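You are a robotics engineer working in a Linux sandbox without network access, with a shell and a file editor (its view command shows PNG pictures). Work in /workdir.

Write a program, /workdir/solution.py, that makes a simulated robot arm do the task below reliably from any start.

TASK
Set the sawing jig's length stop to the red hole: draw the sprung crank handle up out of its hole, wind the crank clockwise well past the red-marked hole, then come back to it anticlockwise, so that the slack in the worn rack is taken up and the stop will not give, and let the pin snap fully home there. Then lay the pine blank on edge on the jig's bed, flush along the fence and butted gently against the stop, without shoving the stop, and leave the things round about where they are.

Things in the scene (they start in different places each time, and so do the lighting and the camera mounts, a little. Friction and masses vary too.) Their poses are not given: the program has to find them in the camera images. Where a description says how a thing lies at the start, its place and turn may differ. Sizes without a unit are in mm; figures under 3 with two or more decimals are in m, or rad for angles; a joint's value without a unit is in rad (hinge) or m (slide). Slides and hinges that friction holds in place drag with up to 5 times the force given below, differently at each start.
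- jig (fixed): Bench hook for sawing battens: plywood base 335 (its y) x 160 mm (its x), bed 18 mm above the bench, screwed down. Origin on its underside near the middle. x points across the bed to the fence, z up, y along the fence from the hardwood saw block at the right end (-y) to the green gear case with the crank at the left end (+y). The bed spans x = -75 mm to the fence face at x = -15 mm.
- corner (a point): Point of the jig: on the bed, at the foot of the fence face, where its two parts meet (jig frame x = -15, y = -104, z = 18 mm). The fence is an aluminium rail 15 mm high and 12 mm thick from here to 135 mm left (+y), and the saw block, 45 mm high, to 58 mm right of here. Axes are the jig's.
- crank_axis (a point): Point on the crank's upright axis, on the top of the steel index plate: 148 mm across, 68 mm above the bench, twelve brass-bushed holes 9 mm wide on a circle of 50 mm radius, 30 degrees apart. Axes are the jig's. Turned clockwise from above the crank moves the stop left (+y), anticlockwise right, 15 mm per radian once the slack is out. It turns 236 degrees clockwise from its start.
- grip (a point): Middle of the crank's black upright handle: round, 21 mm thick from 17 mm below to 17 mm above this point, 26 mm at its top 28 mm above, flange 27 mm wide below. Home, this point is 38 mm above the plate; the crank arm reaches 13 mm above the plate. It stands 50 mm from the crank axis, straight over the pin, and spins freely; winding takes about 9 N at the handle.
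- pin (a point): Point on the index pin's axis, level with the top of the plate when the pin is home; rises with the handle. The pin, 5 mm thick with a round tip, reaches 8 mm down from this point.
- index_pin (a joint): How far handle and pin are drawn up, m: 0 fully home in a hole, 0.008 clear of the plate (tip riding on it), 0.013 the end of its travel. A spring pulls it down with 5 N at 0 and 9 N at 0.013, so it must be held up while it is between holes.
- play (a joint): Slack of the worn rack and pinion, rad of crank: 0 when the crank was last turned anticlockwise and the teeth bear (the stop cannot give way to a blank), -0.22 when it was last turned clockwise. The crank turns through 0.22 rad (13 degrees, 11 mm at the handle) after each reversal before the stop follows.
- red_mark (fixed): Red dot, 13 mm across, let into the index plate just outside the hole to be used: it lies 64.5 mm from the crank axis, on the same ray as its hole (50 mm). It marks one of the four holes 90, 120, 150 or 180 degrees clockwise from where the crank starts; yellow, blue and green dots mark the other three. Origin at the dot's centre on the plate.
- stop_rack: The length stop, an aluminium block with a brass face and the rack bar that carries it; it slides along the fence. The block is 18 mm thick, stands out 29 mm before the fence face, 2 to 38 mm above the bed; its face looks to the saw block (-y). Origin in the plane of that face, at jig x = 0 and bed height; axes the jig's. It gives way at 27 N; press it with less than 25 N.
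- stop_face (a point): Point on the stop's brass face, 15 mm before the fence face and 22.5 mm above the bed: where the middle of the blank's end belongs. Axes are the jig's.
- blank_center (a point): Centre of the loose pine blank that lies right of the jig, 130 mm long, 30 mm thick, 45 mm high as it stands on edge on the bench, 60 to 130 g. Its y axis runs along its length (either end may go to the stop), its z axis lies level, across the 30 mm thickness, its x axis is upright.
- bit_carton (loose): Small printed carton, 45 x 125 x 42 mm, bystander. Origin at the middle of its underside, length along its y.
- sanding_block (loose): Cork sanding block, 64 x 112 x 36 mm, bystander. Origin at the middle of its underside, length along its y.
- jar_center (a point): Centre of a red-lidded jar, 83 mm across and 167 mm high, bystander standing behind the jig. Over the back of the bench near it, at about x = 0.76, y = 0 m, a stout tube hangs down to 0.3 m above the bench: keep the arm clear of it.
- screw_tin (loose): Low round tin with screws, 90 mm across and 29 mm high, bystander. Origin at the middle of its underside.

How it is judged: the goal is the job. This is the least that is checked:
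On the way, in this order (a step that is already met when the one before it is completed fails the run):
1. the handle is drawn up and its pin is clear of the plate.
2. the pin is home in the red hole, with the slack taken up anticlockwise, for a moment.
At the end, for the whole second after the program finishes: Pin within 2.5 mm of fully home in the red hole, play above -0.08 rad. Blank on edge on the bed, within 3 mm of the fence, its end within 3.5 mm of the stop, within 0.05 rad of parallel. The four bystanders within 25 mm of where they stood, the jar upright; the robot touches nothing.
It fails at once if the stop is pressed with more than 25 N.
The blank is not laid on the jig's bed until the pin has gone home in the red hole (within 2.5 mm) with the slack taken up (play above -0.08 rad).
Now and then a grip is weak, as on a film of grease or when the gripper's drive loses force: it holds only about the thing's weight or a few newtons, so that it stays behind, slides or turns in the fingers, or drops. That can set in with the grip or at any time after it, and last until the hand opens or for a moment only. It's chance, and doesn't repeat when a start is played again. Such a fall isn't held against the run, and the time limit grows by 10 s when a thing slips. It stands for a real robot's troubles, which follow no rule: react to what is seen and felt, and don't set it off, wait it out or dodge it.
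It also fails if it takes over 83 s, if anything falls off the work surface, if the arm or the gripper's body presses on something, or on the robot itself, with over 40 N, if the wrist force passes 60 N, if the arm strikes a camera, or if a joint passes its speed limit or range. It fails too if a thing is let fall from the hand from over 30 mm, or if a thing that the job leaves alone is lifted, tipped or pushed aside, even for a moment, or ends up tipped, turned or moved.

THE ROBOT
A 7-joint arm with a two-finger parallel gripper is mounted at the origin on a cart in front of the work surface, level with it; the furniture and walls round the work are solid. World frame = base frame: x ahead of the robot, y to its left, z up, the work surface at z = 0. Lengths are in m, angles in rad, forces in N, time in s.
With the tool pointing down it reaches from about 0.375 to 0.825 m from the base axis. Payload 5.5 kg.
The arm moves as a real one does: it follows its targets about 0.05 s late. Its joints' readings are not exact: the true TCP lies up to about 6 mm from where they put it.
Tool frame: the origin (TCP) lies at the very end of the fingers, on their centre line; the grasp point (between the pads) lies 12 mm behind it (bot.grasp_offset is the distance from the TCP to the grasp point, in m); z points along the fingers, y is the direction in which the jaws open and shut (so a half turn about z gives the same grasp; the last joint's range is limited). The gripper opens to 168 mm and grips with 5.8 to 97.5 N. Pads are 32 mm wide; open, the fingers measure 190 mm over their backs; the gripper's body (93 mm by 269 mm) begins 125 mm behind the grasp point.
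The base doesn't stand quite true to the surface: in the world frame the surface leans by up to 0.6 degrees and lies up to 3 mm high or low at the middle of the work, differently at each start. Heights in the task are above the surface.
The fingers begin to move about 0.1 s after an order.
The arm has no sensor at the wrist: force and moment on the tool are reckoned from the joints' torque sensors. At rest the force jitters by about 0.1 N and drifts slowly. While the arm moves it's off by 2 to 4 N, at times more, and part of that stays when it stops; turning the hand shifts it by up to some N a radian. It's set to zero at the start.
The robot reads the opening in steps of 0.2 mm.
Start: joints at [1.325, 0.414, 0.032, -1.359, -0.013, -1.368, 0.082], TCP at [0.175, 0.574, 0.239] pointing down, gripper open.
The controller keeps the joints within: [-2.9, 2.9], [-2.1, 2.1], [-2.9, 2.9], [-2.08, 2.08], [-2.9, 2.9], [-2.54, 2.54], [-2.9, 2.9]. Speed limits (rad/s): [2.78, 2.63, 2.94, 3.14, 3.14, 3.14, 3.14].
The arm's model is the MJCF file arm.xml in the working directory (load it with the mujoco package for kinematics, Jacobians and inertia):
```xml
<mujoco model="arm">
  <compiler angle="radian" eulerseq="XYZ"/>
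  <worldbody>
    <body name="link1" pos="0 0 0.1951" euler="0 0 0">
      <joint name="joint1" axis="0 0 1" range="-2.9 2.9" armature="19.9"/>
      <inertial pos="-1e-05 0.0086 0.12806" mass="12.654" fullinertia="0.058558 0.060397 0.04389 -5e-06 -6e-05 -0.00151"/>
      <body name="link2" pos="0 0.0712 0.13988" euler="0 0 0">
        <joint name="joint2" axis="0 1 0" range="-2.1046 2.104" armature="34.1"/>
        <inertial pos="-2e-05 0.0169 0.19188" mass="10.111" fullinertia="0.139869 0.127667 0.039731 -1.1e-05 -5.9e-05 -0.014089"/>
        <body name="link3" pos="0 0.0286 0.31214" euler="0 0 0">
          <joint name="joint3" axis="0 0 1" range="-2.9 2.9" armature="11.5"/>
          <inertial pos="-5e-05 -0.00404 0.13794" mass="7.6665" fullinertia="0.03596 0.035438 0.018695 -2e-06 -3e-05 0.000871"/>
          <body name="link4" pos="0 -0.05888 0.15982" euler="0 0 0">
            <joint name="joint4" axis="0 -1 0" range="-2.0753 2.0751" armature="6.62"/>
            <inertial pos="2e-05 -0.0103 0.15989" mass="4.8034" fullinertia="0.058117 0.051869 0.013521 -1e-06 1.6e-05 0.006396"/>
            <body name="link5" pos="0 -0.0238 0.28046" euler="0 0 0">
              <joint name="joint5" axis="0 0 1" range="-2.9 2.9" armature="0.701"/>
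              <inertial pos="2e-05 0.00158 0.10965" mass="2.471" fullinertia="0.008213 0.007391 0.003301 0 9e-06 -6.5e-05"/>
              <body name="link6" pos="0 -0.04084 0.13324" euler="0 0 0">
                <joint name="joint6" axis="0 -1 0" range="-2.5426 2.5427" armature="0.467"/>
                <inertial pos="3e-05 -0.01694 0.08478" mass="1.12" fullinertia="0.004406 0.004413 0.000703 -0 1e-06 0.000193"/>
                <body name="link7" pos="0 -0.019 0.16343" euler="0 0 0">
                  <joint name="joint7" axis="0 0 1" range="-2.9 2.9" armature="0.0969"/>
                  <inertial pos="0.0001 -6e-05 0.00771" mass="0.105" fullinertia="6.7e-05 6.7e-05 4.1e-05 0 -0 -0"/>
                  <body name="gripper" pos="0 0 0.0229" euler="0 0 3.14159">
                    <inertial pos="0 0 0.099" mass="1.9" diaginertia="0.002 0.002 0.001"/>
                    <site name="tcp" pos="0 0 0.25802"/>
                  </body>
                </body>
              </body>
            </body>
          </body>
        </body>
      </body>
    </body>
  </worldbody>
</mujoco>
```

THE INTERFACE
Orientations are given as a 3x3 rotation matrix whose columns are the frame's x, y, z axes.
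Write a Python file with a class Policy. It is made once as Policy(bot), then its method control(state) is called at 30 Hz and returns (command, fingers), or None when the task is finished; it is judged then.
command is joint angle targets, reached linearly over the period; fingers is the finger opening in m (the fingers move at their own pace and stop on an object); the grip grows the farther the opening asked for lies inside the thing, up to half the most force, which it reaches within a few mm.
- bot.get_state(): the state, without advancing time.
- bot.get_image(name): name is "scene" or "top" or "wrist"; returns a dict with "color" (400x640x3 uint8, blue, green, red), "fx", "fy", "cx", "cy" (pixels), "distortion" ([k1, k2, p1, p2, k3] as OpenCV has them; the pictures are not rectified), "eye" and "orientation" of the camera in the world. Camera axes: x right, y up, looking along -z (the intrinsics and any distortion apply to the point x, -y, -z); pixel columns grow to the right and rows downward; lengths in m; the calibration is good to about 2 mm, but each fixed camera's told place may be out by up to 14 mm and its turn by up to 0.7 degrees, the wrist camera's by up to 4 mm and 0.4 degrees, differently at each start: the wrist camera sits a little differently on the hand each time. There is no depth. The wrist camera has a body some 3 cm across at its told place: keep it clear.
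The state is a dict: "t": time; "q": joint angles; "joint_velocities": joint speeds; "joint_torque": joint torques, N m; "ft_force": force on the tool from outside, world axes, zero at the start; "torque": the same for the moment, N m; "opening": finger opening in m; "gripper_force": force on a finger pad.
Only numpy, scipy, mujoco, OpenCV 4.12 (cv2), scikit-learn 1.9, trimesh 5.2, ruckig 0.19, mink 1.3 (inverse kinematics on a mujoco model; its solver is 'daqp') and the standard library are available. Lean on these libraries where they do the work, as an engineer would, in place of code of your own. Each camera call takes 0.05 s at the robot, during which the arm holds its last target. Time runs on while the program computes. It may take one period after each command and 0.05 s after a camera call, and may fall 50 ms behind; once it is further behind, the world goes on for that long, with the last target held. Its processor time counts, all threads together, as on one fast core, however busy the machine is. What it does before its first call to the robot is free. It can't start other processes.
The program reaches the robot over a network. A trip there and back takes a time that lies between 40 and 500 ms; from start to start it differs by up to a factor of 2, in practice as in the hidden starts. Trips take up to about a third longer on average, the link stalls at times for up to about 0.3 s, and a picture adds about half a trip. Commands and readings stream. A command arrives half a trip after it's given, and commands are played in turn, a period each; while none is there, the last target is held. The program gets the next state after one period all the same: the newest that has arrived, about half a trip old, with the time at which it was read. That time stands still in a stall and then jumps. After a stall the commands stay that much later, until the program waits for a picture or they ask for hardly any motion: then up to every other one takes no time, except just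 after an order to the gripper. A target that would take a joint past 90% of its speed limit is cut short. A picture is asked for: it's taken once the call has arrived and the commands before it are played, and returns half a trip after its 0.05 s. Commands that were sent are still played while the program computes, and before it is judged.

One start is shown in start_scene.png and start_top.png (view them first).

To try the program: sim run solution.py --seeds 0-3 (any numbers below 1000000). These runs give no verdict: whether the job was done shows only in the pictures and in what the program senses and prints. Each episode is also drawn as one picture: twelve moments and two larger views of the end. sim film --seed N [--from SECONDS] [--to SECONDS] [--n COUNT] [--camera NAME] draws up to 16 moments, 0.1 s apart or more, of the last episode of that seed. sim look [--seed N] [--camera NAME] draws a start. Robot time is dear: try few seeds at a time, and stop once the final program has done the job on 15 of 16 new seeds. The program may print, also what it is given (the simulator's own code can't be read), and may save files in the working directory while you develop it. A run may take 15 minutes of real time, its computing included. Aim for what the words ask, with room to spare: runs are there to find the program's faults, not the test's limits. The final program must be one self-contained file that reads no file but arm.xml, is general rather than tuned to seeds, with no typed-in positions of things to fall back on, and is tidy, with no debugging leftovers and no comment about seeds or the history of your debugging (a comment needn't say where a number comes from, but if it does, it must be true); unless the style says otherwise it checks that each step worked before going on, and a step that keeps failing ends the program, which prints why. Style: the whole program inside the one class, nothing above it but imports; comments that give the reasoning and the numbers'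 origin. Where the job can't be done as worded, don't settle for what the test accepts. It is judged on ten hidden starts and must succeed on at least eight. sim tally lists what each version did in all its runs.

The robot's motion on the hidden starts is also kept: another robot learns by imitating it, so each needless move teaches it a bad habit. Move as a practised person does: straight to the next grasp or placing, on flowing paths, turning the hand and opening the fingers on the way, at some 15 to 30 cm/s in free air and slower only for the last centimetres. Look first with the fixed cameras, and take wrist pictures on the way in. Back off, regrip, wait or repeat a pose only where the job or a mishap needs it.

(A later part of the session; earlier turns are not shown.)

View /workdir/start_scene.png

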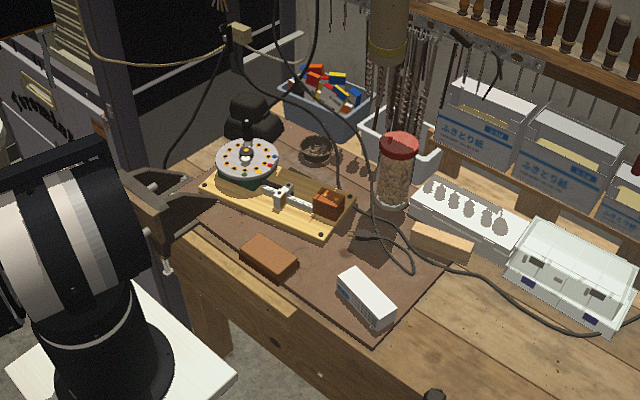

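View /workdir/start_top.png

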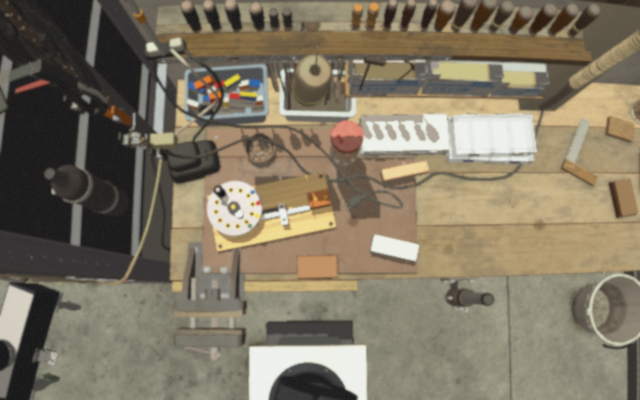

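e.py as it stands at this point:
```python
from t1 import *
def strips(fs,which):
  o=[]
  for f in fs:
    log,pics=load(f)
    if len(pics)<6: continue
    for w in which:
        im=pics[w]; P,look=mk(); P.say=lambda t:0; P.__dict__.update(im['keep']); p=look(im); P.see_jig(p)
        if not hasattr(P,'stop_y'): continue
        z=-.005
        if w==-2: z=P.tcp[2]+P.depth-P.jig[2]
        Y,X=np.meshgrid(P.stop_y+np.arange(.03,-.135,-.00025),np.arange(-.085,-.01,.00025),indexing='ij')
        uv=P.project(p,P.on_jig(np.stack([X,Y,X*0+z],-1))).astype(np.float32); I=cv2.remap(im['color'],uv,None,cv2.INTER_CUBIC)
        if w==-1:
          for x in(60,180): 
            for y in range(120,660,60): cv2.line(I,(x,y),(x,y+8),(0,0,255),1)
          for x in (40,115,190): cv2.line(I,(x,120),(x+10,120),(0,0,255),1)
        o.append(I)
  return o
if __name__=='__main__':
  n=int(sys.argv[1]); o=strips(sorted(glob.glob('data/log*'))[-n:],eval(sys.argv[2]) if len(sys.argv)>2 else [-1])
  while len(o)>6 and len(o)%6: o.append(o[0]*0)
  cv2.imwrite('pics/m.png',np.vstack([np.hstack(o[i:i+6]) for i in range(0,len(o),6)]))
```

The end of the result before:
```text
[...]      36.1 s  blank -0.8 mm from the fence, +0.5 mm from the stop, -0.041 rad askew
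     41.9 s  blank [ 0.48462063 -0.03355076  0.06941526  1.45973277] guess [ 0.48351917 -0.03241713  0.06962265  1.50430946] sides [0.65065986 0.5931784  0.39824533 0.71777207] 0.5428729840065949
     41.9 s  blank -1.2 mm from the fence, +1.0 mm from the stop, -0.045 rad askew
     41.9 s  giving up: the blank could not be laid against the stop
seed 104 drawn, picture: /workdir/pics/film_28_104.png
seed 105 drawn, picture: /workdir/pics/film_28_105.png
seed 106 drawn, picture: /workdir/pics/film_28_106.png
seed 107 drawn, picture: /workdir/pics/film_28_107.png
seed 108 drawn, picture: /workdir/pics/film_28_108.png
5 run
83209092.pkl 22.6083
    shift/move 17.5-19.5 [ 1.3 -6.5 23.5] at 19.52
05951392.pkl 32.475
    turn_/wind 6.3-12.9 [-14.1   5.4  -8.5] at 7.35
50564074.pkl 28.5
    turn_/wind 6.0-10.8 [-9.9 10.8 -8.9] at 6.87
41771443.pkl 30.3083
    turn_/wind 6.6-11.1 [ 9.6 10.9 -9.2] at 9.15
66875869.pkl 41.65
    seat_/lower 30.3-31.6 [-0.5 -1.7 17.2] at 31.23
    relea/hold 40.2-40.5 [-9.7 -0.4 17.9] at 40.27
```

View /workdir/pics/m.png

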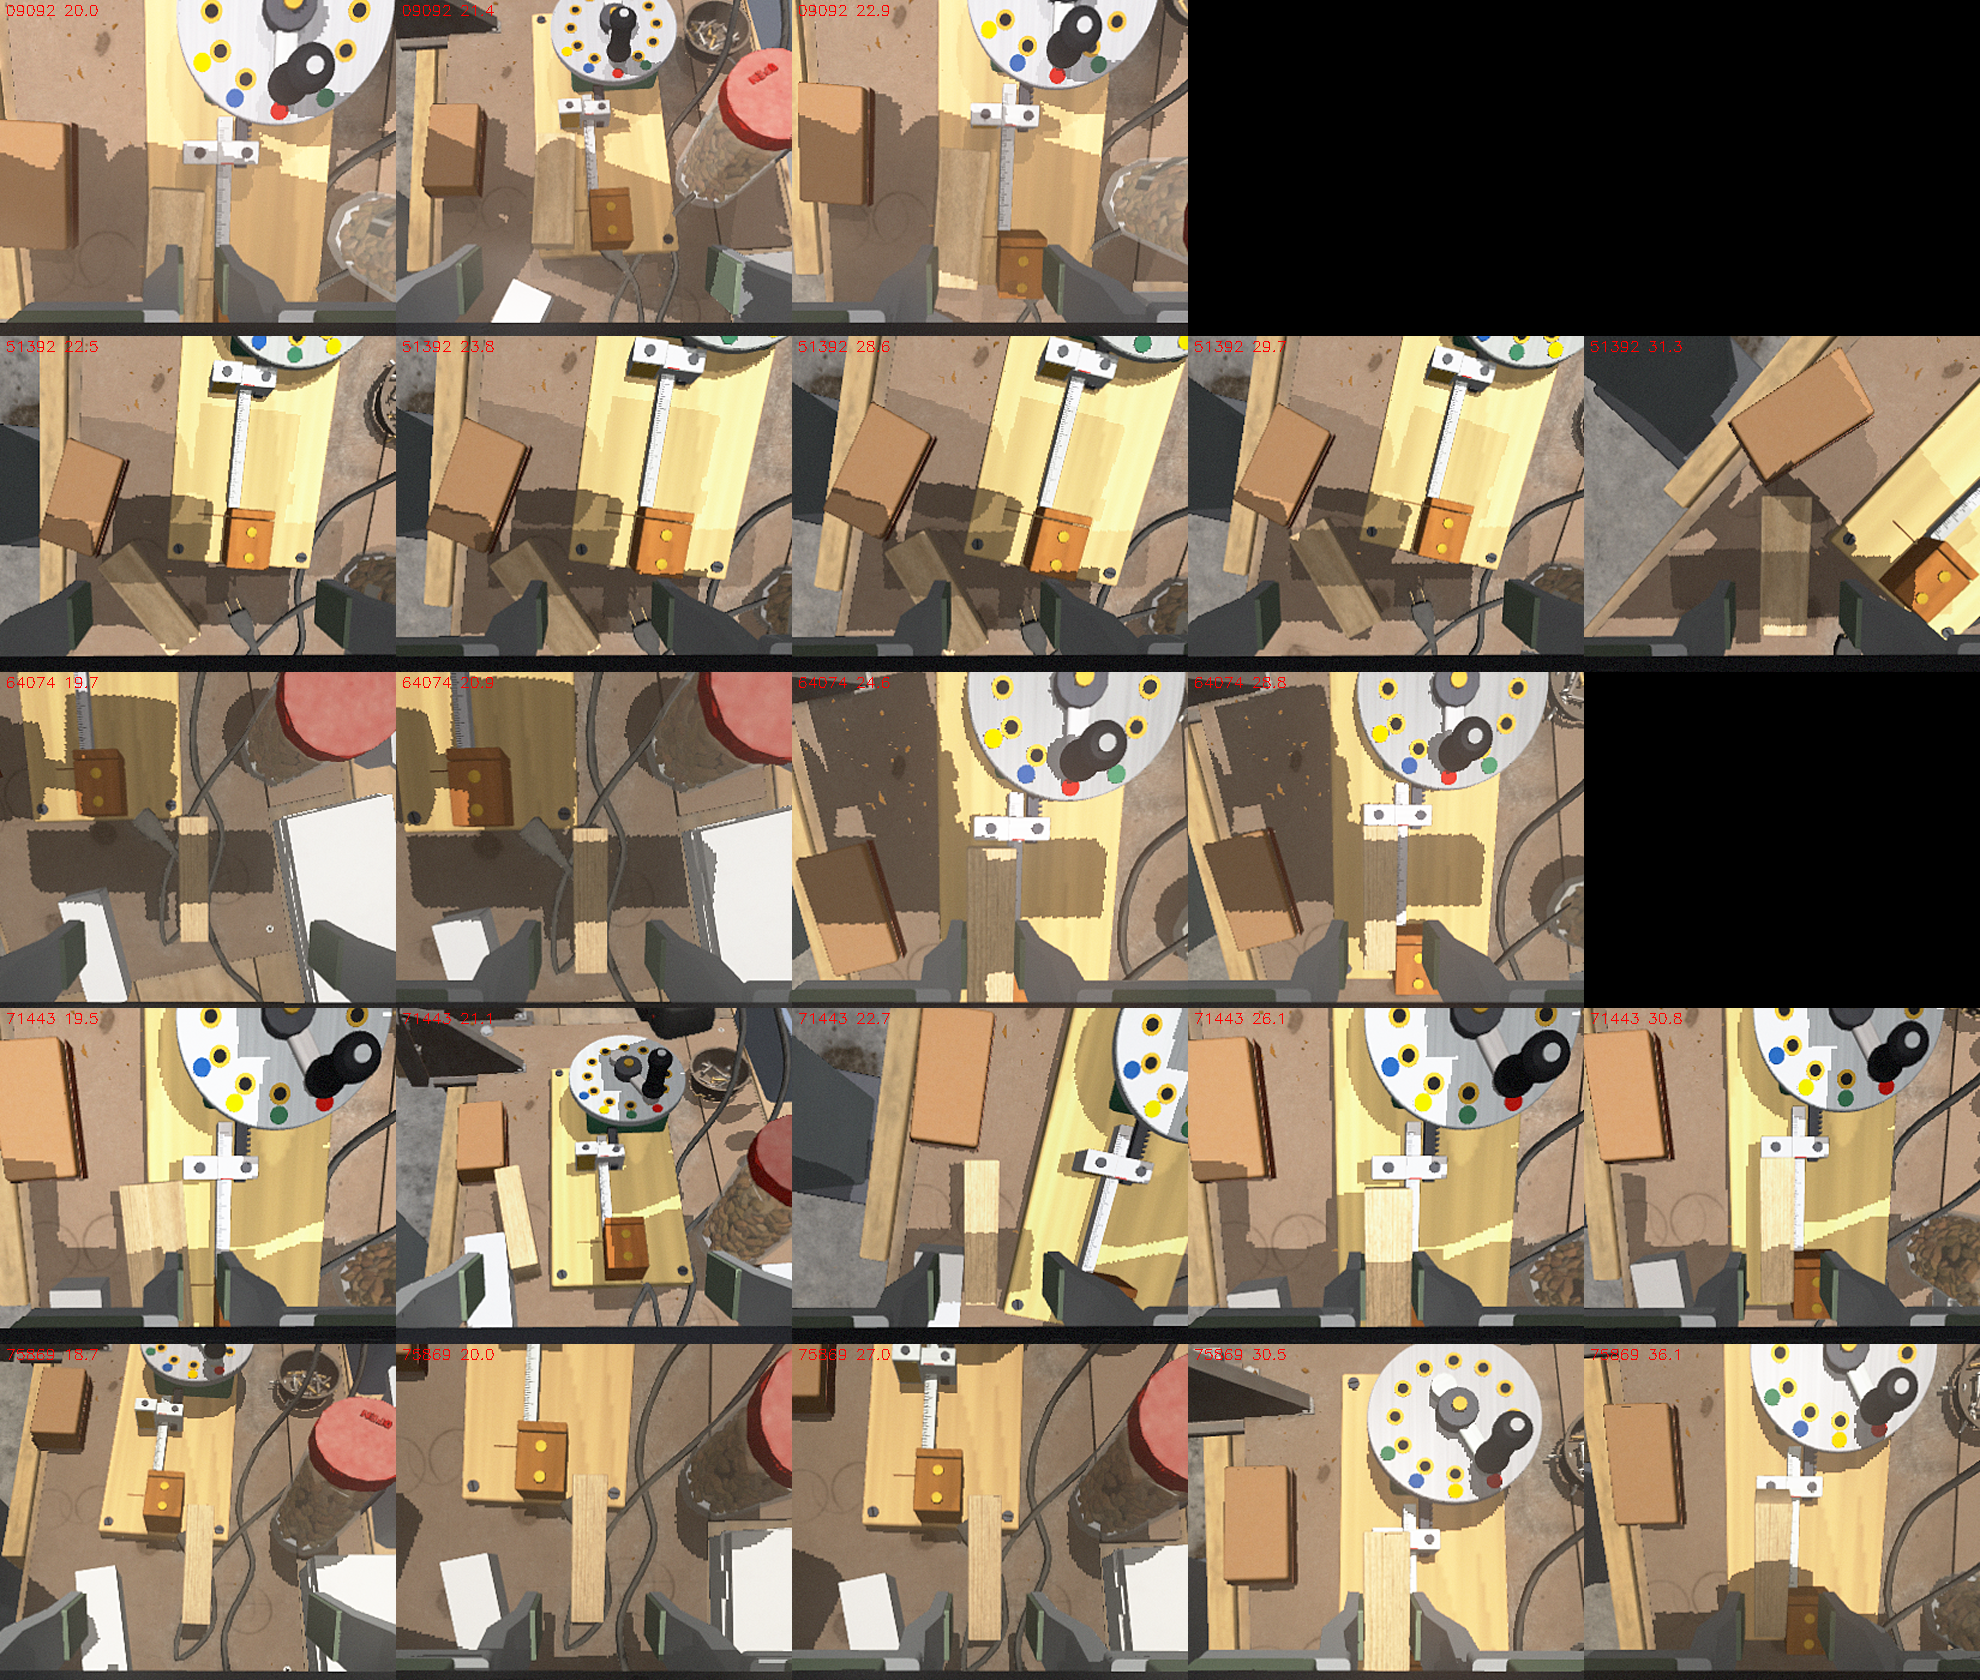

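```bash
cd /workdir; python - <<'E'
from e import *
f=[f for f in glob.glob('data/log*') if f.endswith('75869.pkl') or f.endswith('61229.pkl')]
o=strips(f,[-2,-1]); 
log,pics=load([x for x in f if '75869' in x][0])
o.append(cv2.resize(pics[-1]['color'][110:275,280:400],(480,660),interpolation=cv2.INTER_CUBIC))
cv2.imwrite('pics/m.png',np.hstack(o))
E
```

View /workdir/pics/m.png

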